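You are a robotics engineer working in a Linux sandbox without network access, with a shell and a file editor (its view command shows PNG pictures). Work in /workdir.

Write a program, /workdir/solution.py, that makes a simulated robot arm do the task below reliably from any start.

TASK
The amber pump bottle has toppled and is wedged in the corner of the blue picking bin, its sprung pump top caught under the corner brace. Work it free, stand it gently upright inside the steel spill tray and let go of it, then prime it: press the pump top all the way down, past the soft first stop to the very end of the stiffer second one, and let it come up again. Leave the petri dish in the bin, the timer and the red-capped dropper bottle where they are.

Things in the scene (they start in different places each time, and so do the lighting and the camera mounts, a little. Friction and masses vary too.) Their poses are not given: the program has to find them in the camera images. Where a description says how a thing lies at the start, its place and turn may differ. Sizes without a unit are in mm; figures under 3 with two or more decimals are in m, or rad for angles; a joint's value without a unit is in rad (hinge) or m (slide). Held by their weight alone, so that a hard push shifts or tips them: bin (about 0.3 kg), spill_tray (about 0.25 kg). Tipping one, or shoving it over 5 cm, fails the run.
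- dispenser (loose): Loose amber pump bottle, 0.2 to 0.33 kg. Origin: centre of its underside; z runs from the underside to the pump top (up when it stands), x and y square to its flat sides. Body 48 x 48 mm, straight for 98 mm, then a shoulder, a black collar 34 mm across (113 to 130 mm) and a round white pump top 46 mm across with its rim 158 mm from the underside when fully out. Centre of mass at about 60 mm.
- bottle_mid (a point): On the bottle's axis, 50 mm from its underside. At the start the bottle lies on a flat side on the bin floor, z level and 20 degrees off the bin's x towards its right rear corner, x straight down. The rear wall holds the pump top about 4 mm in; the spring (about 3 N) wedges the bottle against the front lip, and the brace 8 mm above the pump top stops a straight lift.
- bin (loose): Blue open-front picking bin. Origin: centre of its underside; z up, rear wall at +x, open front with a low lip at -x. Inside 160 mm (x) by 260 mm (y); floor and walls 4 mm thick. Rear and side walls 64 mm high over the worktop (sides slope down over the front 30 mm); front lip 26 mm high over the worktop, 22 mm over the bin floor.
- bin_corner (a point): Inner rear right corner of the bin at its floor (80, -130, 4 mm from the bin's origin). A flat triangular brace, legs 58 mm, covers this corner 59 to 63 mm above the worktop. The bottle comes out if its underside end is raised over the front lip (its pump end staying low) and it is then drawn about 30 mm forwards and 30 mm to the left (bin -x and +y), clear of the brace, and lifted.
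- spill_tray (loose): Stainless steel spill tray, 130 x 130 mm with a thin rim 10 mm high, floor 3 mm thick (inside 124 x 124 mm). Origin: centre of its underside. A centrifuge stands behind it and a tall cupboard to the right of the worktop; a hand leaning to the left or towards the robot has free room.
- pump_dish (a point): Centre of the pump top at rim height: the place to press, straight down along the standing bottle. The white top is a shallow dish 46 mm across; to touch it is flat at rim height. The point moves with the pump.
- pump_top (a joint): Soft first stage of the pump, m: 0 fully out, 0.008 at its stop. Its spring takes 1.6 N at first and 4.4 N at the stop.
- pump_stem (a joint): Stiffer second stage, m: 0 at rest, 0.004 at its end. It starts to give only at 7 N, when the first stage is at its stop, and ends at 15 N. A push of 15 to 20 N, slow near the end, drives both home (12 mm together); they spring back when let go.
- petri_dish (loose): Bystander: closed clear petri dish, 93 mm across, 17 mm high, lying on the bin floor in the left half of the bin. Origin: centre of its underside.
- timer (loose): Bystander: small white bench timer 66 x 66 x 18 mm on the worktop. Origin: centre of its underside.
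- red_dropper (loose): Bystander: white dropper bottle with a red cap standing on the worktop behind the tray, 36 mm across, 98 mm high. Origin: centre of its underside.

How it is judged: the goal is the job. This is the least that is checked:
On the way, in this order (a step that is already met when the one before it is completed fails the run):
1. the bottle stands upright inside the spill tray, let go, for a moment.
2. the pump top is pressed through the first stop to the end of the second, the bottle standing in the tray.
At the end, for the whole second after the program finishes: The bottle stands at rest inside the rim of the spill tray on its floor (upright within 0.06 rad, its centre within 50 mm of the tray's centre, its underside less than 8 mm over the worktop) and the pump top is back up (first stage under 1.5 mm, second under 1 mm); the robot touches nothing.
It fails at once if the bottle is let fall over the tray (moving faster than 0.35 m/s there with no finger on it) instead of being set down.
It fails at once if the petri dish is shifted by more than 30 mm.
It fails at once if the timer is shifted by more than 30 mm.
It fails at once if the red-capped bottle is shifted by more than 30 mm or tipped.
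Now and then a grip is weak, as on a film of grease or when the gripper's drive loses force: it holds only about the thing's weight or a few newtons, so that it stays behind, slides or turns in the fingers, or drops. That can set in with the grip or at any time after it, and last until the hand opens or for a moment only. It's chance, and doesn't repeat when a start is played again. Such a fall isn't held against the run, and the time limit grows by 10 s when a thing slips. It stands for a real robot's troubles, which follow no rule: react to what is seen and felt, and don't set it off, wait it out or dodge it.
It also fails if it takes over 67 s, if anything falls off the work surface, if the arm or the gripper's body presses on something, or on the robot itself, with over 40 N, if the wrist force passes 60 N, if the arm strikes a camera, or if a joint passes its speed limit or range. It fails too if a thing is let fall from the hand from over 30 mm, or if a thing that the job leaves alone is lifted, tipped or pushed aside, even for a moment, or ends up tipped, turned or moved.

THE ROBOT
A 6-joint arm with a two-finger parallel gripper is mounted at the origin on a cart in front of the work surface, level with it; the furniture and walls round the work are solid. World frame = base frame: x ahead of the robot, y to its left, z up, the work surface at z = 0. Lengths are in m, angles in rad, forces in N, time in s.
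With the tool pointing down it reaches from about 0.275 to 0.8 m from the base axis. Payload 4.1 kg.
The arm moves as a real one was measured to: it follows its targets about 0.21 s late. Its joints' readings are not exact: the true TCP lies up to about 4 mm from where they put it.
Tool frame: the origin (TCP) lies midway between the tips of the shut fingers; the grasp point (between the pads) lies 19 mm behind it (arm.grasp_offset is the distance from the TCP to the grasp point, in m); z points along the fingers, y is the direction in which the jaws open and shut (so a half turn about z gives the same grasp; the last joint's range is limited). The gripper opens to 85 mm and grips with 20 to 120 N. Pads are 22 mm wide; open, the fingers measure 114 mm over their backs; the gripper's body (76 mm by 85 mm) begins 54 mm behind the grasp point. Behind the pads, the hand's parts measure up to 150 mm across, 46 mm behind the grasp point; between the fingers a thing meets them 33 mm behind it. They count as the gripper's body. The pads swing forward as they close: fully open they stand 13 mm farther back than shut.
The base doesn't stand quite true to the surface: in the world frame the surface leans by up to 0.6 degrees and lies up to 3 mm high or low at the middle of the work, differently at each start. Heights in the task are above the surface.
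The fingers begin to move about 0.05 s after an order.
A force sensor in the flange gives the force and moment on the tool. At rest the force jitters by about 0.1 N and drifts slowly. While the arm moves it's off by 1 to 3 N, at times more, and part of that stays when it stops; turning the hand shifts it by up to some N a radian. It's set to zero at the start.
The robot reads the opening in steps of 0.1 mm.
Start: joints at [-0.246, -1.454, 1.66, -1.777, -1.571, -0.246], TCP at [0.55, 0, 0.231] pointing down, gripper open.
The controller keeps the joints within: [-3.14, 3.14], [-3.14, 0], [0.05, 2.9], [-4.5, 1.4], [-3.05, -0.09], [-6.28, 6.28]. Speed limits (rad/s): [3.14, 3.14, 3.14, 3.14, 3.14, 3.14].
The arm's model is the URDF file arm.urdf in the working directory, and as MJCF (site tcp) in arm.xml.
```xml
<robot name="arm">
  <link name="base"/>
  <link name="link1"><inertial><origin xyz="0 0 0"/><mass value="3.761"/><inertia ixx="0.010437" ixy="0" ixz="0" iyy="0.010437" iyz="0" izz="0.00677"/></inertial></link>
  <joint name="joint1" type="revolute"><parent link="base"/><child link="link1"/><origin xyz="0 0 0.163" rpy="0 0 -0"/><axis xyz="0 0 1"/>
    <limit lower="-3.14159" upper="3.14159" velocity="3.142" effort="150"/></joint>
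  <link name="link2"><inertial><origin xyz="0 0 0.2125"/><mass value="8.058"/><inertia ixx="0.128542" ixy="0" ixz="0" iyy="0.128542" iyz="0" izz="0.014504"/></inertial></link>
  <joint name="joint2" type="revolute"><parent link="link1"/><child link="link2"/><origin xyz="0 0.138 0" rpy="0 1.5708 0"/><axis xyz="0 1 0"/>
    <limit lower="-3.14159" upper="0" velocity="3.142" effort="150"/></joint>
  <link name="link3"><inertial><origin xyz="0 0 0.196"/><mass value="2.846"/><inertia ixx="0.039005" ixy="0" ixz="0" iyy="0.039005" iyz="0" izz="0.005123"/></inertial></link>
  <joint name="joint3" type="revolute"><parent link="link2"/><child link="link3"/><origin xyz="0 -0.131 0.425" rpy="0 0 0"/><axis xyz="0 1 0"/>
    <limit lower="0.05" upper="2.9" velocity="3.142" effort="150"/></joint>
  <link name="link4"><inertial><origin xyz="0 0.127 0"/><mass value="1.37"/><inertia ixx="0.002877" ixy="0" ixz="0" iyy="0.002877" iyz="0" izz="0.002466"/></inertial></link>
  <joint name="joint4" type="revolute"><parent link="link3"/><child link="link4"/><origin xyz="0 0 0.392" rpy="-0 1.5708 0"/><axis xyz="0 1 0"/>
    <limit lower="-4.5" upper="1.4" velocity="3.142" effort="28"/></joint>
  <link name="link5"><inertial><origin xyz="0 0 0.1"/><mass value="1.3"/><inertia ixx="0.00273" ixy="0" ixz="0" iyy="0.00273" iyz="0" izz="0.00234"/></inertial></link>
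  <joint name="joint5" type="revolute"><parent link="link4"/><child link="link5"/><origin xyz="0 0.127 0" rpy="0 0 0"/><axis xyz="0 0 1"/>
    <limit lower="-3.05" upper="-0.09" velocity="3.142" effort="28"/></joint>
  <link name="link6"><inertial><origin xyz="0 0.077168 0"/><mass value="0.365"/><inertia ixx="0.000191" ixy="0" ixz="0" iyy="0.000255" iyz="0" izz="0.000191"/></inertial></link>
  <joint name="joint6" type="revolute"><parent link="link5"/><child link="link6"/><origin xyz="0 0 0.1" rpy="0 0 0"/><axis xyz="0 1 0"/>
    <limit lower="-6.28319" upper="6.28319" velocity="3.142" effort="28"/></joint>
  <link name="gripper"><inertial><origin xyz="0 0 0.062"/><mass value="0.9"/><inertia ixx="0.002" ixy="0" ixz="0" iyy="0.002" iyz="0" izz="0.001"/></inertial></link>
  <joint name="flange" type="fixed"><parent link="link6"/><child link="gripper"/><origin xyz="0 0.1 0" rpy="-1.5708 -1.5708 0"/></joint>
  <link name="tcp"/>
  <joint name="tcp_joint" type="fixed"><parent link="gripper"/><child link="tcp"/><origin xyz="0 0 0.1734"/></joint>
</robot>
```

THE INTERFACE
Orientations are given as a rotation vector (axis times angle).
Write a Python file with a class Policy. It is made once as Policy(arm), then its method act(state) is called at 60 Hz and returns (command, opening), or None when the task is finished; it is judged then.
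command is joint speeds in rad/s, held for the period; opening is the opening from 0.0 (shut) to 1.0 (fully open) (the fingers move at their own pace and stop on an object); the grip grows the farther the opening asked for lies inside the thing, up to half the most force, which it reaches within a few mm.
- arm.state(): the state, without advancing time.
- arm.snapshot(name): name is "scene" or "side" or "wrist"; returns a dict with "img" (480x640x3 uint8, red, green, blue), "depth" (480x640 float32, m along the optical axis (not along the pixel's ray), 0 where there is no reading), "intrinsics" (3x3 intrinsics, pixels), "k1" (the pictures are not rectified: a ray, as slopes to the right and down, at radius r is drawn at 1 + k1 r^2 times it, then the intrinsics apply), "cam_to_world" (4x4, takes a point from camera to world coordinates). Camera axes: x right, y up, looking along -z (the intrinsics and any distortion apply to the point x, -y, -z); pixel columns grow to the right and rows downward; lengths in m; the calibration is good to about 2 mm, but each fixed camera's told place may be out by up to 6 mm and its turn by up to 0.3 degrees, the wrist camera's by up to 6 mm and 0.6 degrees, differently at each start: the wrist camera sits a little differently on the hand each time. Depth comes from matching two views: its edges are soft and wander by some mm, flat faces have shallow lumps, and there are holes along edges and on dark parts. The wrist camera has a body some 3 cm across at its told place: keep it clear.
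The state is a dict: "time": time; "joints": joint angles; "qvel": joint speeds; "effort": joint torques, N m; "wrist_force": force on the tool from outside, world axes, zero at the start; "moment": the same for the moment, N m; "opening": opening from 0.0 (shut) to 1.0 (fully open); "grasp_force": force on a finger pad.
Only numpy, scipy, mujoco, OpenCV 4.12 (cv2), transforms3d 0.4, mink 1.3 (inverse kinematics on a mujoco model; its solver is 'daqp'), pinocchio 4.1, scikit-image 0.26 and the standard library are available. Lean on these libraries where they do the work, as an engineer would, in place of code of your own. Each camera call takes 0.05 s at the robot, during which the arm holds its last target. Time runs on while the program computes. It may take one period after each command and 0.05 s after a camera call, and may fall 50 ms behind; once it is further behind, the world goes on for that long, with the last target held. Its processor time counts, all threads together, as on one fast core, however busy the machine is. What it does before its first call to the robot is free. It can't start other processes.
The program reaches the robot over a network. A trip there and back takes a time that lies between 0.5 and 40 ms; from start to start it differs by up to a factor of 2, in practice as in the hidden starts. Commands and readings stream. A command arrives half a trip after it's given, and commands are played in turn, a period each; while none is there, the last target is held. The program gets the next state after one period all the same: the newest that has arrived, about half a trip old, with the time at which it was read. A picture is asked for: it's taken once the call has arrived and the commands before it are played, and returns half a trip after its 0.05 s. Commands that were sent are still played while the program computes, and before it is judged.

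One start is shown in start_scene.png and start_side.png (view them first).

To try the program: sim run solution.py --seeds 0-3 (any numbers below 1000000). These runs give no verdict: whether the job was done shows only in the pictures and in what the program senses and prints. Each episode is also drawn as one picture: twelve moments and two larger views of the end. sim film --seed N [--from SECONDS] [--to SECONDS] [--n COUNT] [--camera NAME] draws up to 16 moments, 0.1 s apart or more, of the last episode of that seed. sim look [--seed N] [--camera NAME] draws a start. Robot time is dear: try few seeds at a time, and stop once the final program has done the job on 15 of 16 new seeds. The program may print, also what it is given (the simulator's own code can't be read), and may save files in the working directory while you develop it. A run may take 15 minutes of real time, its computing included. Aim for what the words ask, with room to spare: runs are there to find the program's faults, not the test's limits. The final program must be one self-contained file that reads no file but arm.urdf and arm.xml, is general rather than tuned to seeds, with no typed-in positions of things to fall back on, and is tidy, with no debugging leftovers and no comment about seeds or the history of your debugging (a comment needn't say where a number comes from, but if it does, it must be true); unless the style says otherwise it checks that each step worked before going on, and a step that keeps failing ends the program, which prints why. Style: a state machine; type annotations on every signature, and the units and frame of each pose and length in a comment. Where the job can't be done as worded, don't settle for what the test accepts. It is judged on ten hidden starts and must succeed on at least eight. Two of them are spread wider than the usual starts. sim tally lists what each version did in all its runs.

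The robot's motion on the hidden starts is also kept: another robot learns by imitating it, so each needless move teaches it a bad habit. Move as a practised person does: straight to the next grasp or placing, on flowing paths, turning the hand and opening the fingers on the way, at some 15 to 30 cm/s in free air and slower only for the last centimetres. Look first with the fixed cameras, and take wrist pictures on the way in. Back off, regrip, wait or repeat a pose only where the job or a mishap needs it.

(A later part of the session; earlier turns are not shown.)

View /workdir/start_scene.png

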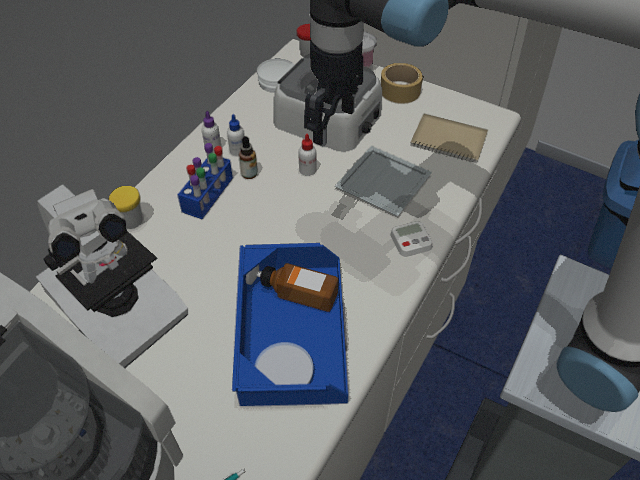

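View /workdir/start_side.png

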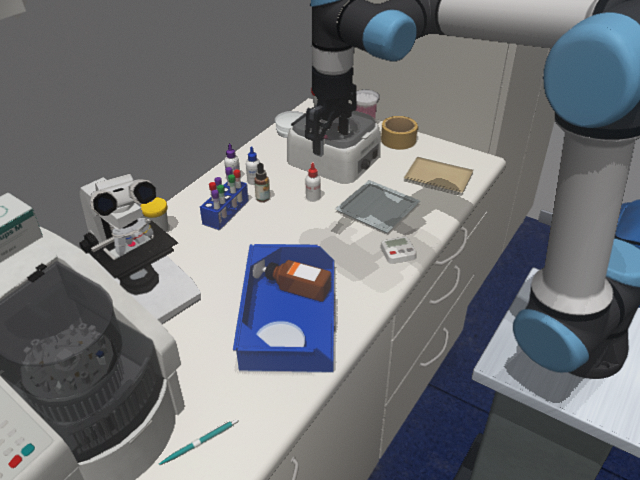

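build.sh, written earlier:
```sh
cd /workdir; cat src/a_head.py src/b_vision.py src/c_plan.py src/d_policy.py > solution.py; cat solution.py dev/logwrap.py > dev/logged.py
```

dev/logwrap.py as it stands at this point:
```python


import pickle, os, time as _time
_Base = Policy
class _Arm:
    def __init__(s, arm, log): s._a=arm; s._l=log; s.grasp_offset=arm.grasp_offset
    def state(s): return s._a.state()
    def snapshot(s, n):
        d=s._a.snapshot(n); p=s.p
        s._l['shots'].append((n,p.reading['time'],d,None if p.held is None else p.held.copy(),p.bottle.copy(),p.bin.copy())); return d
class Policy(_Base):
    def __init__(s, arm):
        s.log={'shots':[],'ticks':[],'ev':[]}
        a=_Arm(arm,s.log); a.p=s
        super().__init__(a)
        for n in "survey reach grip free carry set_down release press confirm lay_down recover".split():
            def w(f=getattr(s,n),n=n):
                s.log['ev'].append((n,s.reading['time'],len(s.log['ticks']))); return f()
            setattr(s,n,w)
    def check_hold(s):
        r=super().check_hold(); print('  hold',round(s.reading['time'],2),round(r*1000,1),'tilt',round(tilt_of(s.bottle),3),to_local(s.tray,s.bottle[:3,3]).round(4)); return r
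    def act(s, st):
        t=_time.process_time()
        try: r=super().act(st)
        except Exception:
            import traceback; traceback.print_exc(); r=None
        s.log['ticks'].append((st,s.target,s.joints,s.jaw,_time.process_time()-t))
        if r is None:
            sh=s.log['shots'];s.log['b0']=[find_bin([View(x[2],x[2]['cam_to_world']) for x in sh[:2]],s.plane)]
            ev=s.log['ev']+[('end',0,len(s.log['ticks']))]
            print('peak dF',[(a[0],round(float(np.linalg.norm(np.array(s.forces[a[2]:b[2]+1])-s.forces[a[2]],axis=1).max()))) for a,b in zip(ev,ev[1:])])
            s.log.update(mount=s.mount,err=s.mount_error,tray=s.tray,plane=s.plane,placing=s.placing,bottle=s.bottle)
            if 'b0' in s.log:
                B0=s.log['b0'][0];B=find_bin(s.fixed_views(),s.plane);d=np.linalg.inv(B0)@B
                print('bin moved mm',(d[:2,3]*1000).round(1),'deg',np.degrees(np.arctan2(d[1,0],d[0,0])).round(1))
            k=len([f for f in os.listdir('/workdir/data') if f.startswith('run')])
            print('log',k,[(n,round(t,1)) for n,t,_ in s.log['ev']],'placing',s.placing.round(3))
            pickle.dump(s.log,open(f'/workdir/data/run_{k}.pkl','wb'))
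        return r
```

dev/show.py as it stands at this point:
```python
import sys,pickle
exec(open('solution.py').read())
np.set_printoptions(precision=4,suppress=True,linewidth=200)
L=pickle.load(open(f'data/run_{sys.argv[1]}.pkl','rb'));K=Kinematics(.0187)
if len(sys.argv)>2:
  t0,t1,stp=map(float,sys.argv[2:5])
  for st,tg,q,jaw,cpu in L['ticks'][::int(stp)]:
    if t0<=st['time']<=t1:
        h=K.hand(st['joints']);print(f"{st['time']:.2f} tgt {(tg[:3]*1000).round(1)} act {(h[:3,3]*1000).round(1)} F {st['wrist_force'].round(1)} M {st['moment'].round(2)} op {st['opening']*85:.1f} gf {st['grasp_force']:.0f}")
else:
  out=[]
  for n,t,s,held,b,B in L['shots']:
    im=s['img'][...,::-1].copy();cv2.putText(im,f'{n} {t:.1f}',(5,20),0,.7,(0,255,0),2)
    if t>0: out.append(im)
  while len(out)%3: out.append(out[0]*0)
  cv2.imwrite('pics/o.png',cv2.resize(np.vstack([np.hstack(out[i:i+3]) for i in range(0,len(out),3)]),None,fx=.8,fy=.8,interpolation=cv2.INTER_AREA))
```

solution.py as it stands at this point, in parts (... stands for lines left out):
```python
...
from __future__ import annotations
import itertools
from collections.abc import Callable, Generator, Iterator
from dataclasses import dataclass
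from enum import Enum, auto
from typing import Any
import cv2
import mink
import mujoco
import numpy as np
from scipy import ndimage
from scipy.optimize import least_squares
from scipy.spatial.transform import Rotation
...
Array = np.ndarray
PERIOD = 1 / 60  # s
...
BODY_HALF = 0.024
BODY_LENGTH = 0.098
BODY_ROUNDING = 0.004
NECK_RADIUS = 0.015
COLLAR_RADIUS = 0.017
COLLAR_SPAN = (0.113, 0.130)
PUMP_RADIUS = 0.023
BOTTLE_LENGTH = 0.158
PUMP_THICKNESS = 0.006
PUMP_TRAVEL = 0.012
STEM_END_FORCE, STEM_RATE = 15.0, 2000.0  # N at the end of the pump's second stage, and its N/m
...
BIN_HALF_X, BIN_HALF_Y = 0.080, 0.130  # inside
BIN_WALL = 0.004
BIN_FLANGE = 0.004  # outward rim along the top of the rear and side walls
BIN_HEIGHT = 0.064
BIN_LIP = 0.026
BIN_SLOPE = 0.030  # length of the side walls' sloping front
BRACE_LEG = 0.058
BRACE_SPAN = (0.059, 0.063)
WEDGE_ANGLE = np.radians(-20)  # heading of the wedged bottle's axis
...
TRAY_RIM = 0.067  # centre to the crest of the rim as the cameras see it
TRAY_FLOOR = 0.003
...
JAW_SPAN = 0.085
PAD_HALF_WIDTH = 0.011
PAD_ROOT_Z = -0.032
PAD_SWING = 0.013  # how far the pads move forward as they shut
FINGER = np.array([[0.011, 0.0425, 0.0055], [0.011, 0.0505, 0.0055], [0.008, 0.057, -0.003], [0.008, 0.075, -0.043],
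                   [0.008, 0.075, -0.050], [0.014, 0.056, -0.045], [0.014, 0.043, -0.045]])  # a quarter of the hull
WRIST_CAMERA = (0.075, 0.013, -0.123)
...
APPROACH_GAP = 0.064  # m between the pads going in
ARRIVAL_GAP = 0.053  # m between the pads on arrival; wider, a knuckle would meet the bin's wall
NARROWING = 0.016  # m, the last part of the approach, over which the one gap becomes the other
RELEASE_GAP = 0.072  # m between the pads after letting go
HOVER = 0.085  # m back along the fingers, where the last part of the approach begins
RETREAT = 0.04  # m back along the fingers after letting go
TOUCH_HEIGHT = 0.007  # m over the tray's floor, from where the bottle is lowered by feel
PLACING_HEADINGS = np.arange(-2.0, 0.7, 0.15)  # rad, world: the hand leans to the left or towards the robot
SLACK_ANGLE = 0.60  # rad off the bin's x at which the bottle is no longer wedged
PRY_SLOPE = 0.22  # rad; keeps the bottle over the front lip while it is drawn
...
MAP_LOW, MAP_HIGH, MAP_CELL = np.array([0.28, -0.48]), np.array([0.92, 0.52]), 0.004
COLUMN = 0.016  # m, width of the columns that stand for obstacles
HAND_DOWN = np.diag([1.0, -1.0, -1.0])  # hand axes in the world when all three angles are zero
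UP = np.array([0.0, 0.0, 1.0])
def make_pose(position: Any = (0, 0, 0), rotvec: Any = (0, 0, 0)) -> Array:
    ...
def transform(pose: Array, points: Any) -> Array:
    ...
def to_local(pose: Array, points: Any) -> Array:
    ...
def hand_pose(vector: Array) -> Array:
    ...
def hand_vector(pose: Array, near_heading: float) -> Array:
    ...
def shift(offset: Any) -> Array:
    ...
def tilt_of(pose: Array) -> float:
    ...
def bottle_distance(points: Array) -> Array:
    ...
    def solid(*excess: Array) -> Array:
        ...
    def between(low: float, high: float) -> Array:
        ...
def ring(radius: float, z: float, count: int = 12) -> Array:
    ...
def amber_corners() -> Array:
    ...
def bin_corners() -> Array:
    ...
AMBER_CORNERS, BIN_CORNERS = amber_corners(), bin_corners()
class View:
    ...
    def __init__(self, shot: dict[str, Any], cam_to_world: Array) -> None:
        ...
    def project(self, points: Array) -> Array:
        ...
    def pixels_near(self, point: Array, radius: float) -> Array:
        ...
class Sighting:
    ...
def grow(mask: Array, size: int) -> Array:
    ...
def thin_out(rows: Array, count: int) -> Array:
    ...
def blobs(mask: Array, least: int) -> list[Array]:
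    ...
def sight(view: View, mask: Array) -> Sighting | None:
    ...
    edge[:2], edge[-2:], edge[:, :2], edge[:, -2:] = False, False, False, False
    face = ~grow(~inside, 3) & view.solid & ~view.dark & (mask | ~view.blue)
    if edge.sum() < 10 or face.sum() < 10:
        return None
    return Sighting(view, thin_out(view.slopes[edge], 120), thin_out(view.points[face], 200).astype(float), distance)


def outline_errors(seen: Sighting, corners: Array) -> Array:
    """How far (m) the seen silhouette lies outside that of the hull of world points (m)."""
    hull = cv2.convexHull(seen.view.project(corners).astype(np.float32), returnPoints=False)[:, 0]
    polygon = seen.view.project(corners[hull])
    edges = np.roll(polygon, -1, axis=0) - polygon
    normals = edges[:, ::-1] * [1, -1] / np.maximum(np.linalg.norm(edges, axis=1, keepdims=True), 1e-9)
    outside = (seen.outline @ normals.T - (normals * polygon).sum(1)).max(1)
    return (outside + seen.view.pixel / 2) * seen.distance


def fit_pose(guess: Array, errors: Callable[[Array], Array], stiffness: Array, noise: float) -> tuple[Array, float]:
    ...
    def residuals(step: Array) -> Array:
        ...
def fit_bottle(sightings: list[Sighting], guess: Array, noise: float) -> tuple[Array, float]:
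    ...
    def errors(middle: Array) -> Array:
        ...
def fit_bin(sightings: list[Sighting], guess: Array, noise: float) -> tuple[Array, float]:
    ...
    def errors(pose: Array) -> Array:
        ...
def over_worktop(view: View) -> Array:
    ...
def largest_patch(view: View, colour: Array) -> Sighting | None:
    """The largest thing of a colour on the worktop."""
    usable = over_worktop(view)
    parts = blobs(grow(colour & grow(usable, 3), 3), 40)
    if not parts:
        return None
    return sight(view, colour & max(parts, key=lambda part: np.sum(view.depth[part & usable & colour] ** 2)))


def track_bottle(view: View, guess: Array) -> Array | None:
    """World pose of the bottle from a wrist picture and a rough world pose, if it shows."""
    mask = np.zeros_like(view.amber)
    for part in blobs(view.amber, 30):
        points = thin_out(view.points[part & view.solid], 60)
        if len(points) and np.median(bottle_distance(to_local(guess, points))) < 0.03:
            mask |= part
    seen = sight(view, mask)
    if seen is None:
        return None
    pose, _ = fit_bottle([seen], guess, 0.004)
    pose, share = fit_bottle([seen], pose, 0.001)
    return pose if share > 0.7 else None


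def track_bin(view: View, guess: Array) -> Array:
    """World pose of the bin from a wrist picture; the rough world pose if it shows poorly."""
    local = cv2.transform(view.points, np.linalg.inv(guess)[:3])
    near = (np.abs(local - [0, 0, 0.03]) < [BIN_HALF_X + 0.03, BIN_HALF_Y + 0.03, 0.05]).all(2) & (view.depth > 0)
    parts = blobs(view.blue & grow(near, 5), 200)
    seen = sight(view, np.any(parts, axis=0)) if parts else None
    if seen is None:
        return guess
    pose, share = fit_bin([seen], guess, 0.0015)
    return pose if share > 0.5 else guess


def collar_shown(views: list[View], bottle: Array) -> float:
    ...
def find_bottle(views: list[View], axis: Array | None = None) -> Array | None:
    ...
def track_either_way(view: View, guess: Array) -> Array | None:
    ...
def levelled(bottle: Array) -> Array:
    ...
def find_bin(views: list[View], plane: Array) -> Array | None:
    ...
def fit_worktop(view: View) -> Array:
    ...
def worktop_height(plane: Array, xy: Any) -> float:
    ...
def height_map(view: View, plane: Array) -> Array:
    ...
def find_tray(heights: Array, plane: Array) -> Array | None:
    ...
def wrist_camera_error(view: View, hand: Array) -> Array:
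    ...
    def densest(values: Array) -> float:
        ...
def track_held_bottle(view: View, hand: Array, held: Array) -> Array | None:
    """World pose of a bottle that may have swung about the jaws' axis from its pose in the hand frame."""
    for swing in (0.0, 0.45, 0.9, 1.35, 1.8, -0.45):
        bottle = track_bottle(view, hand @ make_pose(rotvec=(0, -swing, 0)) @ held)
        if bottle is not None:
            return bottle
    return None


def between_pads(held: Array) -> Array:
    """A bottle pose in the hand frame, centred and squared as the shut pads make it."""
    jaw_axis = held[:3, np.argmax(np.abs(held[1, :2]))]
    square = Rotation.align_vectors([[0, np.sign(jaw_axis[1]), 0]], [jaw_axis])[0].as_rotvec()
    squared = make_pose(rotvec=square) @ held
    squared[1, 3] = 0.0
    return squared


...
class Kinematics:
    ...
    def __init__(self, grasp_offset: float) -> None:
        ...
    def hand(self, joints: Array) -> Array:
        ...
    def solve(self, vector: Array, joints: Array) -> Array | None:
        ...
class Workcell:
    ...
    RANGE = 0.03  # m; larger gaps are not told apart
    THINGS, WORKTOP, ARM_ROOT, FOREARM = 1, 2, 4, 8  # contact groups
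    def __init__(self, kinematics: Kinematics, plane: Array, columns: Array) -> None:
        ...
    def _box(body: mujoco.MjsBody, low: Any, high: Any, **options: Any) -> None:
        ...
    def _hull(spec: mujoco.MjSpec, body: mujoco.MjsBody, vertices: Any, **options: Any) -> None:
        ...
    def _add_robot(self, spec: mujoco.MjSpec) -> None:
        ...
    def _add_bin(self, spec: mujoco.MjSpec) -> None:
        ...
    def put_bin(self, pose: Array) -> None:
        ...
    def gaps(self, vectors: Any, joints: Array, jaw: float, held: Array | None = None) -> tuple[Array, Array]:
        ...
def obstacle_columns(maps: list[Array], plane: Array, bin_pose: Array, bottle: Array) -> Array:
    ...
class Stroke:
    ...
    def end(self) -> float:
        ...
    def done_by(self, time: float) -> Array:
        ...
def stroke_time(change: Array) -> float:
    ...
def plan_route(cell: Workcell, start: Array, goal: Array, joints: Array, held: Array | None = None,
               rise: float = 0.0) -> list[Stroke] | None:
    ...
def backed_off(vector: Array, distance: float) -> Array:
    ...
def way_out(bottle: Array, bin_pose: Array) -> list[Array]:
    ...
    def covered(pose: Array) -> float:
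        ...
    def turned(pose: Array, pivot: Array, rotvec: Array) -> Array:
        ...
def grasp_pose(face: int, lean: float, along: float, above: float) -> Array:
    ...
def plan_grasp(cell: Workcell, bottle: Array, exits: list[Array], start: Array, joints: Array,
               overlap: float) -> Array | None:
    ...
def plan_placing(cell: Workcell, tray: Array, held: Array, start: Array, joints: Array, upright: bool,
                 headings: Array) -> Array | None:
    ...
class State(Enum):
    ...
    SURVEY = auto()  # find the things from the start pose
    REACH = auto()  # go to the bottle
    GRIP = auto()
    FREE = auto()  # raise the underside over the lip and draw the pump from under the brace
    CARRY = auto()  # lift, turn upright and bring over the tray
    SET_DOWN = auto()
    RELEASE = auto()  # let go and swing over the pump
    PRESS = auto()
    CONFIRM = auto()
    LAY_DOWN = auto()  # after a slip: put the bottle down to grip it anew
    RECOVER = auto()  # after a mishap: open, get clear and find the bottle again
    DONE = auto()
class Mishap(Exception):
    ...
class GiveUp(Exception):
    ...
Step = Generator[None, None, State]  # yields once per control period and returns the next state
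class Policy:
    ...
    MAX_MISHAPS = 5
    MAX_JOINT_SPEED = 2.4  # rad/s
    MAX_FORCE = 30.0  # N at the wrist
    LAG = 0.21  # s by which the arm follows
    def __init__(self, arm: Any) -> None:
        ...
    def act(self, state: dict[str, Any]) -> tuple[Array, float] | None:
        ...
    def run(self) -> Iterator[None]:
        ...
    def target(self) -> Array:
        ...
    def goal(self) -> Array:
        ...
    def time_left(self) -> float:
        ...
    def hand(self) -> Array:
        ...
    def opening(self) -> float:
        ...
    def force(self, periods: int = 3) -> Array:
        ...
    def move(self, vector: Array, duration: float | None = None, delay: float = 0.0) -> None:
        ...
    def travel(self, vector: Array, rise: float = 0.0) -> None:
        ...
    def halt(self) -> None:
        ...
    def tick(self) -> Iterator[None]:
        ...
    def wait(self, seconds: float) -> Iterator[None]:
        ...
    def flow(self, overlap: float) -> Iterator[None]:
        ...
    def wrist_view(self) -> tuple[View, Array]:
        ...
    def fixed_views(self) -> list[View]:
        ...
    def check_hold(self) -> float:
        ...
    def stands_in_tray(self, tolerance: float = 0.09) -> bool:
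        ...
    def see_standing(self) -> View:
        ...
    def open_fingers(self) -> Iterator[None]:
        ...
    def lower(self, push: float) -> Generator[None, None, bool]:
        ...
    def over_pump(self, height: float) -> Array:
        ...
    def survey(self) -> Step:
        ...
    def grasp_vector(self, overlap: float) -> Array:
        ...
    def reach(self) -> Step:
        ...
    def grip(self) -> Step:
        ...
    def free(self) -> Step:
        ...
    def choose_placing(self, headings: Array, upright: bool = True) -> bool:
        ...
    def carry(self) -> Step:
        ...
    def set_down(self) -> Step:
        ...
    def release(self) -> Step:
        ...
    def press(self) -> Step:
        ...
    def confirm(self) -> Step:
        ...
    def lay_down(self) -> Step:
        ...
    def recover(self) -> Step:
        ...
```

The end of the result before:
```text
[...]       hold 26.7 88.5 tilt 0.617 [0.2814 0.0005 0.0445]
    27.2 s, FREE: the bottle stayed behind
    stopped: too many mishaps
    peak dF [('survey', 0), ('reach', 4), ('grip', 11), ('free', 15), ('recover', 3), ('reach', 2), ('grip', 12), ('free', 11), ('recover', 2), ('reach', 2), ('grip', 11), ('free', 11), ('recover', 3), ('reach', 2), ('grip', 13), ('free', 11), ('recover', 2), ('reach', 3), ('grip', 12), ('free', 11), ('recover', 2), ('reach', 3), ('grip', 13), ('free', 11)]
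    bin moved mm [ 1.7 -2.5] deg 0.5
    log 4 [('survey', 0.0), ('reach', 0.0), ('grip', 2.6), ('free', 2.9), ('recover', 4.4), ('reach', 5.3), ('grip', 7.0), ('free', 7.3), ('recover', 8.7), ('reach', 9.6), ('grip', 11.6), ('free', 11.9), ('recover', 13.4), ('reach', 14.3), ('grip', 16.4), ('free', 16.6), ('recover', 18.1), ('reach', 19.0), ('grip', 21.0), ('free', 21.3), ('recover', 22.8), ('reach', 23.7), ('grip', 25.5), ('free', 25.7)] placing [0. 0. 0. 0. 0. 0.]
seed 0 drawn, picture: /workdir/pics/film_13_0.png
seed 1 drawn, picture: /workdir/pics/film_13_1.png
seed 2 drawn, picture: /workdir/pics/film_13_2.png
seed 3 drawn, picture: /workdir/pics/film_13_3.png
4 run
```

```bash
cd /workdir; ls -la data | grep run; python - <<'E'
s=open('/workdir/dev/logwrap.py').read()
s=s.replace("pickle.dump(s.log,open(f'/workdir/data/run_{k}.pkl','wb'))","""os.mkdir(f'/workdir/data/run_{k}')
            for i,x in enumerate(s.log.pop('shots')): pickle.dump(x,open(f'/workdir/data/run_{k}/{i:02d}.pkl','wb'))
            pickle.dump(s.log,open(f'/workdir/data/run_{k}/log','wb'))""")
open('/workdir/dev/logwrap.py','w').write(s)
E
cat > dev/load.py <<'E'
import sys,pickle,glob,os,time
exec(open('/workdir/solution.py').read())
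np.set_printoptions(precision=4,suppress=True,linewidth=200)
K=Kinematics(.0187)
def load(k):
    p=f'/workdir/data/run_{k}'
    if os.path.exists(p+'.pkl'): return pickle.load(open(p+'.pkl','rb'))
    L=pickle.load(open(p+'/log','rb'));L['shots']=[pickle.load(open(f,'rb')) for f in sorted(glob.glob(p+'/*.pkl'))];return L
def wv(L,s):
    h=s['cam_to_world']@np.linalg.inv(L['mount']);return View(s,h@L['err']@L['mount']),h
def px(v,s,sl):
    u=sl*(1+s['k1']*(sl*sl).sum(1,keepdims=True));return np.round(u*s['intrinsics'][0,0]+s['intrinsics'][:2,2]).astype(int)
E
sed -i "1,4c exec(open('dev/load.py').read());L=load(sys.argv[1])" dev/show.py
cat > dev/t6.py <<'E'
exec(open('dev/load.py').read())
out=[]
_s=sight
def sight(v,m):
    global LAST;LAST=(_s(v,m),m);return LAST[0]
for k in sys.argv[1:]:
  L=load(k)
  for n,t,s,held,b,_ in L['shots'][3:]:
    if n!='wrist' or held is None:continue
    v,h=wv(L,s);g=h@held;r=track_bottle(v,g);seen,m=LAST
    im=s['img'][...,::-1].copy()
    p,_=fit_bottle([seen],g,.004);p,sh=fit_bottle([seen],p,.001)
    e=outline_errors(seen,transform(g,AMBER_CORNERS));d=bottle_distance(to_local(g,seen.surface))
    print(k,t,r is not None,sh,np.mean(abs(e)<.002),np.mean(abs(d)<.002),(np.linalg.inv(g)@p)[:3,3])
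    for q,x in zip(px(v,s,seen.outline),e): cv2.circle(im,q,2,(0,255,0) if abs(x)<.002 else (0,0,255),-1)
    for q,x in zip(px(v,s,v.project(seen.surface)),d): cv2.circle(im,q,1,(255,255,0) if abs(x)<.002 else (255,0,255),-1)
    out.append(im)
while len(out)%3: out.append(out[0]*0)
cv2.imwrite('pics/o.png',np.vstack([np.hstack(out[i:i+3]) for i in range(0,len(out),3)]))
E
python dev/t6.py 1 2
```

View /workdir/pics/o.png

```text
-rw-r--r-- 1 agent agent 24153190 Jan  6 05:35 run_0.pkl
-rw-r--r-- 1 agent agent 26249754 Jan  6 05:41 run_1.pkl
-rw-r--r-- 1 agent agent 25977114 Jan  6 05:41 run_2.pkl
-rw-r--r-- 1 agent agent 67108864 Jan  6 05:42 run_3.pkl
-rw-r--r-- 1 agent agent 67108864 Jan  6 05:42 run_4.pkl
1 3.7083 True 0.978125 0.9083333333333333 0.965 [-0.0003  0.0004  0.0004]
1 4.8917 True 0.990625 1.0 0.98 [-0.0001  0.0003  0.0001]
1 6.1583 True 0.996875 1.0 0.99 [-0.0001  0.0007 -0.0001]
1 7.4417 True 0.9875 1.0 0.985 [-0.0001 -0.0003 -0.    ]
2 3.875 False 0.322463768115942 0.8157894736842105 0.68 [-0.0235 -0.059   0.0234]
2 5.325 False 0.3458904109589041 0.9565217391304348 0.44 [-0.0651 -0.0121  0.0231]
```

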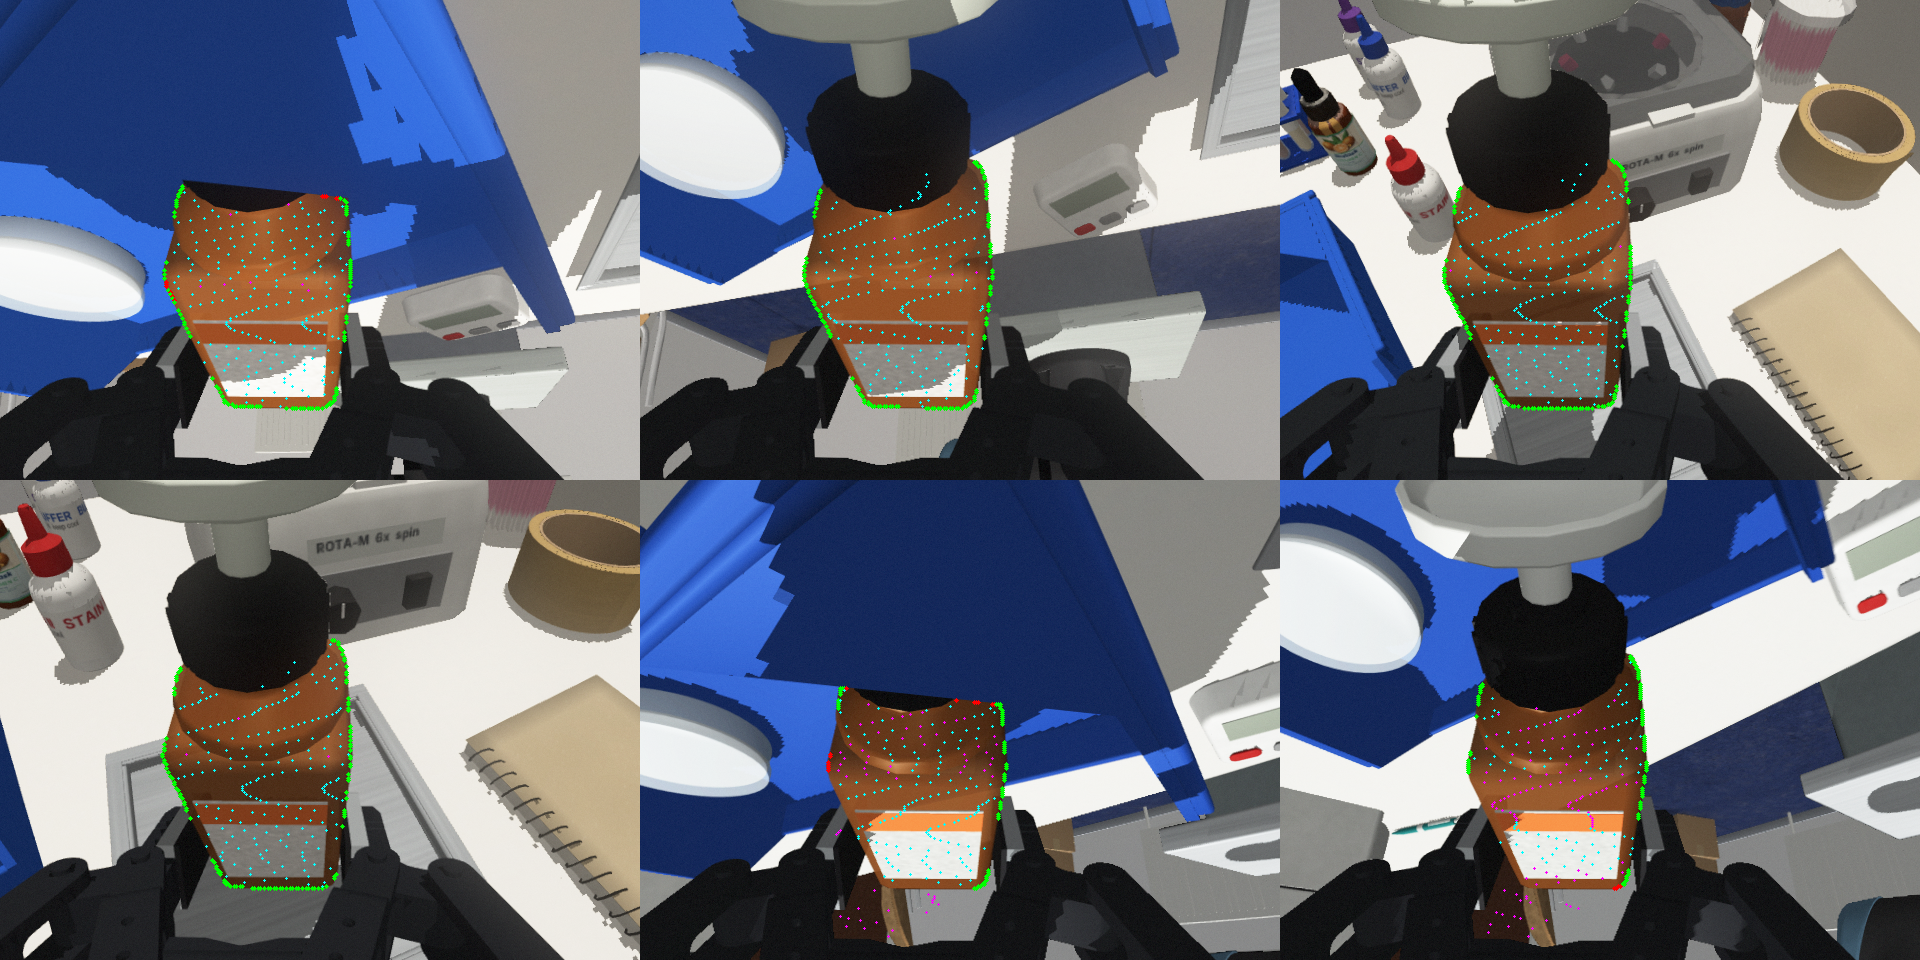

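```bash
cd /workdir; rm data/run_3.pkl data/run_4.pkl; mkdir data/run_3 data/run_4; python - <<'E'
exec(open('dev/ed.py').read())
cut(B,"def sight(","def outline_errors",'''def sight(view: View, colour: Array, part: Array) -> Sighting | None:
    """Silhouette and surface of a convex thing, given a colour mask and the part of it that is the thing's."""
    mask = colour & part
    if (mask & view.solid).sum() < 25:
        return None
    hull = np.zeros(mask.shape, np.uint8)
    cv2.fillConvexPoly(hull, cv2.convexHull(cv2.findNonZero(mask.astype(np.uint8))), 1)
    inside = hull > 0
    distance = float(np.median(view.depth[mask & view.solid]))
    # An edge against black, the same colour or something nearer may not be the thing's own.
    nearest_own = cv2.erode(np.where(mask & view.solid, view.depth, 9).astype(np.float32), np.ones((11, 11)))
    in_front = ~inside & view.solid & (nearest_own < 9) & (view.depth < nearest_own - 0.004)
    edge = mask & grow(~inside, 3) & ~grow(view.dark | (colour & ~part) | in_front, 5)
    edge[:2], edge[-2:], edge[:, :2], edge[:, -2:] = False, False, False, False
    face = ~grow(~inside, 3) & view.solid & ~view.dark & (mask | ~view.blue) & (np.abs(view.depth - distance) < 0.15)
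    if edge.sum() < 10 or face.sum() < 10:
        return None
    return Sighting(view, thin_out(view.slopes[edge], 120), thin_out(view.points[face], 200).astype(float), distance)


''')
sub(B,"sight(view, colour & max(parts","sight(view, colour, max(parts")
cut(B,"def track_bottle","def track_bin",'''def match_bottle(view: View, guess: Array) -> tuple[Array, float]:
    """World pose of the bottle from a wrist picture and a rough world pose, and the share explained."""
    near = grow(view.amber, 5) & view.solid & ~view.blue & ~view.dark
    near[near] = bottle_distance(to_local(guess, view.points[near])) < 0.03
    parts = blobs(view.amber & grow(near, 7), 60)
    seen = sight(view, view.amber, np.any(parts, axis=0)) if parts else None
    if seen is None:
        return guess, 0.0
    return fit_bottle([seen], fit_bottle([seen], guess, 0.004)[0], 0.001)


def track_bottle(view: View, guess: Array) -> Array | None:
    """World pose of the bottle from a wrist picture and a rough world pose, if it shows there."""
    pose, share = match_bottle(view, guess)
    return pose if share > 0.7 else None


''')
sub(B,"sight(view, np.any(parts, axis=0)) if parts","sight(view, view.blue, np.any(parts, axis=0)) if parts")
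cut(B,"    for swing in (0.0, 0.45","def between_pads",'''    pose, share = match_bottle(view, hand @ held)
    if share < 0.85:
        fits = [match_bottle(view, hand @ make_pose(rotvec=(0, -swing, 0)) @ held) for swing in (0.5, 1.0, 1.5, -0.4)]
        pose, share = max([(pose, share), *fits], key=lambda fit: fit[1] + 0.2 * collar_shown([view], fit[0]))
    return pose if share > 0.7 else None


''')
E
sh build.sh; sed -i 's/def sight(v,m)/def sight(v,c,m)/; s/_s(v,m)/_s(v,c,m)/' dev/t6.py; python dev/t6.py 1 2; python dev/show.py 2 2.2 4.2 3; python dev/show.py 1 6.1 7.7 3;  python dev/show.py 1 9.6 12.3 4
```

```text
1 3.7083 True 0.978125 0.9166666666666666 0.965 [-0.0003  0.0005  0.0004]
1 4.8917 True 0.984375 1.0 0.985 [-0.0001  0.0003  0.0002]
1 6.1583 True 0.990625 1.0 0.99 [-0.0001  0.0014 -0.    ]
1 7.4417 True 0.990625 1.0 0.985 [-0. -0. -0.]
2 3.875 True 0.978125 0.8916666666666667 0.775 [ 0.0008  0.0007 -0.0031]
2 5.325 True 0.9875 0.7916666666666666 0.505 [0.0057 0.0009 0.0003]
2.24 tgt [542.   33.3  47.5] act [552.7  24.9  66.6] F [-1.7 -0.7 -1.2] M [-0.56 -0.74 -0.01] op 63.9 gf 0
2.29 tgt [541.2  34.   46. ] act [550.1  26.9  61.9] F [ 0.  -0.8 -1.9] M [-0.57 -0.74 -0.01] op 63.9 gf 0
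2.34 tgt [540.8  34.3  45.3] act [547.8  28.8  57.8] F [-0.9 -1.1 -1.2] M [-0.57 -0.74 -0.  ] op 63.9 gf 0
2.39 tgt [540.6  34.4  45. ] act [545.8  30.3  54.3] F [-1.4 -0.9 -1.5] M [-0.57 -0.76 -0.  ] op 62.7 gf 0
2.44 tgt [540.6  34.4  45. ] act [544.3  31.6  51.5] F [-1.7 -1.5 -1.5] M [-0.57 -0.75 -0.01] op 59.4 gf 0
2.49 tgt [540.6  34.4  45. ] act [543.1  32.5  49.4] F [-1.2 -1.  -1.6] M [-0.56 -0.75 -0.01] op 56.7 gf 0
2.54 tgt [540.6  34.4  45. ] act [542.2  33.2  47.9] F [-0.8 -1.1 -1.3] M [-0.56 -0.75 -0.01] op 54.3 gf 0
2.59 tgt [540.6  34.4  45. ] act [541.7  33.6  46.9] F [-0.8 -1.1 -1.2] M [-0.57 -0.74 -0.01] op 53.1 gf 0
2.64 tgt [540.6  34.4  45. ] act [541.3  33.9  46.2] F [-0.8 -1.5 -1.3] M [-0.57 -0.74 -0.01] op 53.0 gf 0
2.69 tgt [540.6  34.4  45. ] act [541.1  34.1  45.8] F [-0.8 -1.2 -1. ] M [-0.58 -0.74 -0.01] op 53.0 gf 0
2.74 tgt [540.6  34.4  45. ] act [540.9  34.2  45.5] F [-0.5 -1.1 -1.1] M [-0.57 -0.74 -0.01] op 51.5 gf 0
2.79 tgt [540.6  34.4  45. ] act [540.8  34.3  45.3] F [3.  1.6 1. ] M [ 0.23 -1.15 -0.54] op 49.5 gf 2
2.84 tgt [540.6  34.4  45. ] act [540.9  34.4  45.3] F [ 1.6 -2.1 11.8] M [0.53 0.31 0.09] op 47.7 gf 14
2.89 tgt [540.6  34.5  45. ] act [541.   34.4  45.6] F [-0.6 -1.3  6.5] M [0.13 0.04 0.1 ] op 46.7 gf 60
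2.94 tgt [540.8  34.7  45. ] act [541.   34.4  45.6] F [ 0.6 -1.8  6.9] M [ 0.12 -0.1   0.04] op 46.7 gf 61
2.99 tgt [541.1  35.2  45. ] act [541.   34.4  45.6] F [ 1.2 -2.   7.6] M [ 0.11 -0.08  0.05] op 46.7 gf 61
3.04 tgt [541.8  36.3  45.1] act [540.9  34.5  45.5] F [ 0.6 -1.4  6. ] M [ 0.07 -0.29  0.04] op 46.7 gf 62
3.09 tgt [542.7  37.8  45.1] act [540.9  34.5  45.4] F [-0.2 -0.9  0.9] M [-0.28 -0.59  0.07] op 47.3 gf 29
3.14 tgt [543.8  39.7  45.2] act [541.   34.8  45.2] F [-0.8 -2.   0.8] M [-0.38 -0.58  0.13] op 47.5 gf 19
3.19 tgt [545.2  41.9  45.3] act [541.3  35.4  45.2] F [-1.6 -1.2  0.6] M [-0.32 -0.48  0.13] op 47.5 gf 17
3.24 tgt [546.6  44.2  45.7] act [541.7  36.3  45.2] F [-1.9 -1.2 -0.6] M [-0.27 -0.44  0.11] op 47.5 gf 17
3.29 tgt [548.2  46.2  46.5] act [542.4  37.6  45.1] F [-1.9 -1.  -1.6] M [-0.35 -0.49  0.1 ] op 47.5 gf 17
3.34 tgt [549.7  47.9  48. ] act [543.3  39.1  45.1] F [-1.3 -1.2 -1. ] M [-0.46 -0.54  0.08] op 47.5 gf 17
3.39 tgt [551.2  49.   50.1] act [544.4  40.9  45.3] F [-2.1 -1.2 -1.6] M [-0.54 -0.61  0.07] op 47.5 gf 17
3.44 tgt [552.5  49.5  52.7] act [545.6  42.7  45.8] F [-2.6 -0.6 -1.6] M [-0.59 -0.61  0.05] op 47.5 gf 17
3.49 tgt [553.5  49.4  55.6] act [546.9  44.5  46.6] F [-2.3 -1.4 -4.8] M [-0.95 -0.94  0.02] op 46.6 gf 64
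3.54 tgt [554.4  48.8  58.7] act [548.2  46.   47.7] F [-0.4 -0.4 -4.4] M [-0.9  -0.95 -0.05] op 46.6 gf 64
3.59 tgt [555.   47.8  61.8] act [549.4  47.2  49.3] F [-1.5 -1.3 -4.3] M [-0.93 -0.87 -0.01] op 46.6 gf 64
3.64 tgt [555.5  46.9  64.6] act [550.6  48.   51.3] F [-2.  -1.7 -3.9] M [-0.98 -0.89 -0.02] op 46.6 gf 64
3.69 tgt [556.   46.1  67. ] act [551.7  48.3  53.6] F [-2.  -1.3 -4.1] M [-1.   -0.89 -0.01] op 46.6 gf 64
3.74 tgt [556.3  45.5  68.8] act [552.7  48.2  56.2] F [-1.7 -1.3 -4.8] M [-1.   -0.93 -0.03] op 46.6 gf 64
3.79 tgt [556.5  45.1  70. ] act [553.6  47.8  58.9] F [-2.  -0.4 -4.6] M [-1.03 -0.97 -0.03] op 46.6 gf 64
3.84 tgt [556.6  44.9  70.6] act [554.4  47.2  61.4] F [-2.1 -0.4 -3.9] M [-1.08 -1.01 -0.04] op 46.6 gf 64
6.12 tgt [ 484.  -172.4  125.3] act [ 491.3 -154.5  143.2] F [-5.7  1.3 -1.2] M [ 0.49  1.52 -0.1 ] op 46.7 gf 62
6.26 tgt [ 483.8 -173.8  115.3] act [ 488.2 -166.1  135.5] F [-6.2  1.3 -0.8] M [ 0.56  1.71 -0.13] op 46.7 gf 62
6.31 tgt [ 483.6 -174.7  104.3] act [ 487.1 -168.8  131. ] F [-6.3  0.3 -2.9] M [ 0.62  1.86 -0.13] op 46.7 gf 62
6.36 tgt [ 483.5 -175.1   93.2] act [ 486.1 -170.5  127.3] F [-6.8  1.4 -1.6] M [ 0.61  1.71 -0.09] op 46.7 gf 62
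6.41 tgt [ 483.5 -175.3   82.7] act [ 485.6 -171.9  123. ] F [-6.3  1.7  0.4] M [ 0.59  1.64 -0.07] op 46.7 gf 62
6.46 tgt [ 483.6 -175.3   73.3] act [ 485.2 -173.1  117. ] F [-6.7  0.8 -1.3] M [ 0.61  1.67 -0.07] op 46.7 gf 62
6.51 tgt [ 483.6 -175.3   65.2] act [ 485.  -174.2  109.5] F [-6.2  0.3 -1.1] M [ 0.62  1.71 -0.08] op 46.7 gf 62
6.56 tgt [ 483.6 -175.3   58.9] act [ 484.8 -174.9  100.9] F [-6.8  1.6 -1. ] M [ 0.64  1.77 -0.07] op 46.7 gf 62
6.61 tgt [ 483.6 -175.3   54.8] act [ 484.7 -175.4   92. ] F [-7.1  1.  -2.7] M [ 0.66  1.8  -0.07] op 46.7 gf 62
6.66 tgt [ 483.6 -175.3   52.6] act [ 484.5 -175.7   83.3] F [-7.3  0.  -2.4] M [ 0.68  1.84 -0.07] op 46.7 gf 62
6.71 tgt [ 483.6 -175.3   51.7] act [ 484.4 -175.8   75.4] F [-8.2 -1.  -0.7] M [ 0.69  1.88 -0.06] op 46.7 gf 62
6.76 tgt [ 483.6 -175.3   51.1] act [ 484.2 -175.7   68.5] F [-6.4  0.8 -1.8] M [ 0.71  1.91 -0.06] op 46.7 gf 62
6.81 tgt [ 483.6 -175.3   50.5] act [ 484.  -175.7   63.1] F [-6.7  1.6 -3.7] M [ 0.7   1.9  -0.05] op 46.7 gf 62
6.86 tgt [ 483.6 -175.3   49.9] act [ 483.9 -175.6   59. ] F [-6.3  2.1 -2.5] M [ 0.69  1.89 -0.05] op 46.7 gf 62
6.91 tgt [ 483.6 -175.3   49.3] act [ 483.7 -175.5   56.1] F [-7.2  0.8 -2.4] M [ 0.69  1.86 -0.06] op 46.7 gf 62
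6.96 tgt [ 483.6 -175.3   48.7] act [ 483.7 -175.4   54. ] F [-7.4  1.7 -1.6] M [ 0.68  1.84 -0.06] op 46.7 gf 62
7.01 tgt [ 483.6 -175.3   48.1] act [ 483.6 -175.3   52.5] F [-6.7  0.7 -1.7] M [ 0.67  1.82 -0.05] op 46.7 gf 62
7.06 tgt [ 483.6 -175.3   47.5] act [ 483.6 -175.3   51.3] F [-6.5  0.9 -2. ] M [ 0.67  1.82 -0.06] op 46.7 gf 62
7.11 tgt [ 483.6 -175.3   46.9] act [ 483.6 -175.3   50.3] F [-6.8  1.6 -1.3] M [ 0.67  1.8  -0.06] op 46.7 gf 62
7.16 tgt [ 483.6 -175.3   46.3] act [ 483.6 -175.3   49.5] F [-6.9  1.4 -2. ] M [ 0.67  1.79 -0.06] op 46.7 gf 62
7.21 tgt [ 483.6 -175.3   45.7] act [ 483.6 -175.3   48.7] F [-7.   0.6 -1.8] M [ 0.67  1.8  -0.06] op 46.7 gf 62
7.26 tgt [ 483.6 -175.3   45.1] act [ 483.5 -175.3   48. ] F [-7.1  1.   0.2] M [ 0.5   1.39 -0.01] op 46.7 gf 62
7.31 tgt [ 483.6 -175.3   47.6] act [ 483.7 -175.3   47.8] F [-7.9  1.7  7.9] M [-0.03  0.26 -0.01] op 46.7 gf 62
7.36 tgt [ 483.6 -175.3   47.6] act [ 483.8 -175.4   47.6] F [-8.9  1.8 13.1] M [-0.44 -0.65  0.  ] op 46.7 gf 63
7.41 tgt [ 483.6 -175.3   47.6] act [ 483.9 -175.4   47.6] F [-8.5  1.7 14.2] M [-0.53 -0.88  0.01] op 46.7 gf 63
7.54 tgt [ 483.6 -175.3   47.6] act [ 483.8 -175.4   47.7] F [-6.7  0.7  7.1] M [-0.13  0.09 -0.05] op 46.7 gf 62
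7.59 tgt [ 483.6 -175.3   47.6] act [ 483.8 -175.4   47.8] F [-6.2  0.4  5.6] M [-0.05  0.27 -0.06] op 46.7 gf 62
7.64 tgt [ 483.6 -175.3   47.6] act [ 483.7 -175.4   47.6] F [-7.   0.5  1.4] M [ 0.43  1.19 -0.07] op 50.3 gf 0
7.69 tgt [ 483.6 -175.3   47.6] act [ 483.7 -175.3   47.5] F [-6.8  0.7  1.1] M [ 0.45  1.18 -0.05] op 57.3 gf 0
9.61 tgt [ 501.9 -181.9  183.9] act [ 498.3 -181.   190.3] F [-2.4 -0.4  0.7] M [ 0.02  0.08 -0.04] op 0.0 gf 0
9.68 tgt [ 501.9 -181.9  183.1] act [ 499.7 -181.4  188.4] F [-1.  -0.8  0. ] M [ 0.01  0.04 -0.03] op 0.0 gf 0
9.74 tgt [ 501.9 -181.9  182.7] act [ 500.7 -181.6  186.7] F [-1.3 -1.   1.2] M [-0.    0.01 -0.03] op 0.0 gf 0
9.81 tgt [ 501.8 -181.9  182.5] act [ 501.2 -181.7  185.3] F [-1.5 -1.3  0.9] M [ 0.    0.   -0.04] op 0.0 gf 0
9.88 tgt [ 501.8 -181.9  182.3] act [ 501.5 -181.8  184.3] F [-1.7 -0.8  0.5] M [-0.    0.01 -0.03] op 0.0 gf 0
9.94 tgt [ 501.8 -181.9  181.3] act [ 501.7 -181.8  183.5] F [-2.  -0.7 -0.1] M [-0.01  0.01 -0.03] op 0.0 gf 0
10.01 tgt [ 501.8 -181.9  180.4] act [ 501.8 -181.8  183. ] F [-1.8 -0.8  0.1] M [-0.    0.01 -0.03] op 0.0 gf 0
10.07 tgt [ 501.8 -181.9  179.5] act [ 501.8 -181.9  182.5] F [-1.5 -1.   0.4] M [-0.   -0.   -0.03] op 0.0 gf 0
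10.14 tgt [ 501.8 -181.9  178.5] act [ 501.8 -181.9  181.8] F [-1.5 -1.3  0.6] M [-0.01  0.   -0.03] op 0.0 gf 0
10.21 tgt [ 501.8 -181.9  177.6] act [ 501.8 -181.9  181. ] F [-1.6 -0.8  0.8] M [-0.01  0.   -0.03] op 0.0 gf 0
10.28 tgt [ 501.8 -181.9  176.7] act [ 501.8 -181.9  180.1] F [-1.6 -1.3  0.1] M [-0.    0.   -0.03] op 0.0 gf 0
10.34 tgt [ 501.8 -181.9  175.7] act [ 501.8 -181.9  179.2] F [-1.2 -1.   0.3] M [-0.01  0.01 -0.03] op 0.0 gf 0
10.41 tgt [ 501.8 -181.9  174.8] act [ 501.8 -181.9  178.3] F [-1.6 -0.8  0.4] M [-0.    0.01 -0.02] op 0.0 gf 0
10.47 tgt [ 501.8 -181.9  173.9] act [ 501.9 -181.9  177.5] F [-1.9 -0.6  1.9] M [ 0.06  0.15 -0.03] op 0.0 gf 1
10.54 tgt [ 501.8 -181.9  172.9] act [ 501.9 -181.9  176.6] F [-2.4 -0.6  2.1] M [ 0.07  0.17 -0.03] op 0.0 gf 1
10.61 tgt [ 501.8 -181.9  172. ] act [ 501.9 -181.9  175.7] F [-1.9 -0.3  2.3] M [ 0.08  0.19 -0.03] op 0.0 gf 1
10.68 tgt [ 501.8 -181.9  171.1] act [ 501.9 -181.9  174.8] F [-2.6 -0.6  2.9] M [ 0.09  0.21 -0.03] op 0.0 gf 1
10.74 tgt [ 501.8 -181.9  170.1] act [ 501.9 -181.9  173.9] F [-2.1 -0.4  3.2] M [ 0.09  0.23 -0.03] op 0.0 gf 1
10.81 tgt [ 501.8 -181.9  169.2] act [ 501.9 -181.9  173. ] F [-2.9 -0.3  3.5] M [ 0.1   0.25 -0.03] op 0.0 gf 2
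10.88 tgt [ 501.8 -181.9  168.3] act [ 501.9 -181.9  172.1] F [-2.6 -0.2  3.9] M [ 0.12  0.26 -0.02] op 0.0 gf 2
10.94 tgt [ 501.8 -181.9  167.3] act [ 501.9 -181.9  171.2] F [-2.5  0.   4.7] M [ 0.13  0.29 -0.03] op 0.0 gf 2
11.01 tgt [ 501.8 -181.9  166.4] act [ 501.9 -181.9  170.3] F [-3.  -0.4  4.3] M [ 0.13  0.3  -0.02] op 0.0 gf 2
11.07 tgt [ 501.8 -181.9  165.6] act [ 502.  -182.   169.5] F [-3.4  0.1  8.5] M [ 0.24  0.46 -0.03] op 0.0 gf 4
11.14 tgt [ 501.8 -181.9  165.1] act [ 502.1 -182.   168.7] F [-3.2  0.4  9.4] M [ 0.28  0.52 -0.02] op 0.0 gf 5
11.21 tgt [ 501.8 -181.9  164.8] act [ 502.1 -182.1  167.9] F [-3.8  0.2 11.6] M [ 0.32  0.58 -0.03] op 0.0 gf 5
11.28 tgt [ 501.8 -181.9  164.6] act [ 502.2 -182.1  167.2] F [-4.1  0.7 12.4] M [ 0.36  0.64 -0.03] op 0.0 gf 6
11.34 tgt [ 501.8 -181.9  164.5] act [ 502.2 -182.1  166.7] F [-4.3  0.7 13.3] M [ 0.39  0.68 -0.02] op 0.0 gf 7
11.41 tgt [ 501.8 -181.9  164.5] act [ 502.2 -182.1  166.3] F [-3.8  0.6 13.7] M [ 0.42  0.71 -0.03] op 0.0 gf 7
11.47 tgt [ 501.8 -181.9  164.4] act [ 502.2 -182.1  166.1] F [-4.2  0.4 14.7] M [ 0.44  0.73 -0.03] op 0.0 gf 7
11.54 tgt [ 501.8 -181.9  164.4] act [ 502.3 -182.1  165.9] F [-4.6  0.9 16.3] M [ 0.47  0.79 -0.03] op 0.0 gf 8
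11.61 tgt [ 501.8 -181.9  164.3] act [ 502.3 -182.2  165.9] F [-4.8  0.9 17.4] M [ 0.5   0.83 -0.03] op 0.0 gf 9
11.68 tgt [ 501.8 -181.9  164.3] act [ 502.3 -182.2  165.8] F [-4.3  0.7 18.3] M [ 0.53  0.86 -0.03] op 0.0 gf 9
11.74 tgt [ 501.8 -181.9  164.3] act [ 502.4 -182.2  165.8] F [-4.4  1.  19. ] M [ 0.55  0.88 -0.03] op 0.0 gf 9
11.81 tgt [ 501.8 -181.9  164.3] act [ 502.4 -182.2  165.8] F [-4.9  1.2 19.1] M [ 0.57  0.9  -0.03] op 0.0 gf 10
11.88 tgt [ 501.8 -181.9  164.3] act [ 502.4 -182.2  165.8] F [-4.7  1.1 19.7] M [ 0.58  0.92 -0.03] op 0.0 gf 10
11.94 tgt [ 501.8 -181.9  164.3] act [ 502.4 -182.2  165.8] F [-4.9  1.1 19.9] M [ 0.58  0.93 -0.03] op 0.0 gf 10
12.01 tgt [ 501.8 -181.9  164.3] act [ 502.4 -182.2  165.8] F [-4.8  0.9 20.2] M [ 0.58  0.94 -0.03] op 0.0 gf 10
12.07 tgt [ 501.8 -181.9  164.6] act [ 502.4 -182.2  165.8] F [-5.   1.1 19.9] M [ 0.59  0.93 -0.03] op 0.0 gf 10
12.14 tgt [ 501.8 -181.9  166.2] act [ 502.4 -182.2  165.8] F [-5.1  1.2 19.9] M [ 0.58  0.93 -0.03] op 0.0 gf 10
12.21 tgt [ 501.8 -181.9  169.4] act [ 502.4 -182.2  165.8] F [-4.8  1.3 18.4] M [ 0.54  0.86 -0.03] op 0.0 gf 9
12.28 tgt [ 501.8 -181.9  174.2] act [ 502.3 -182.1  166.1] F [-4.1  0.6 14.2] M [ 0.44  0.72 -0.03] op 0.0 gf 7
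```

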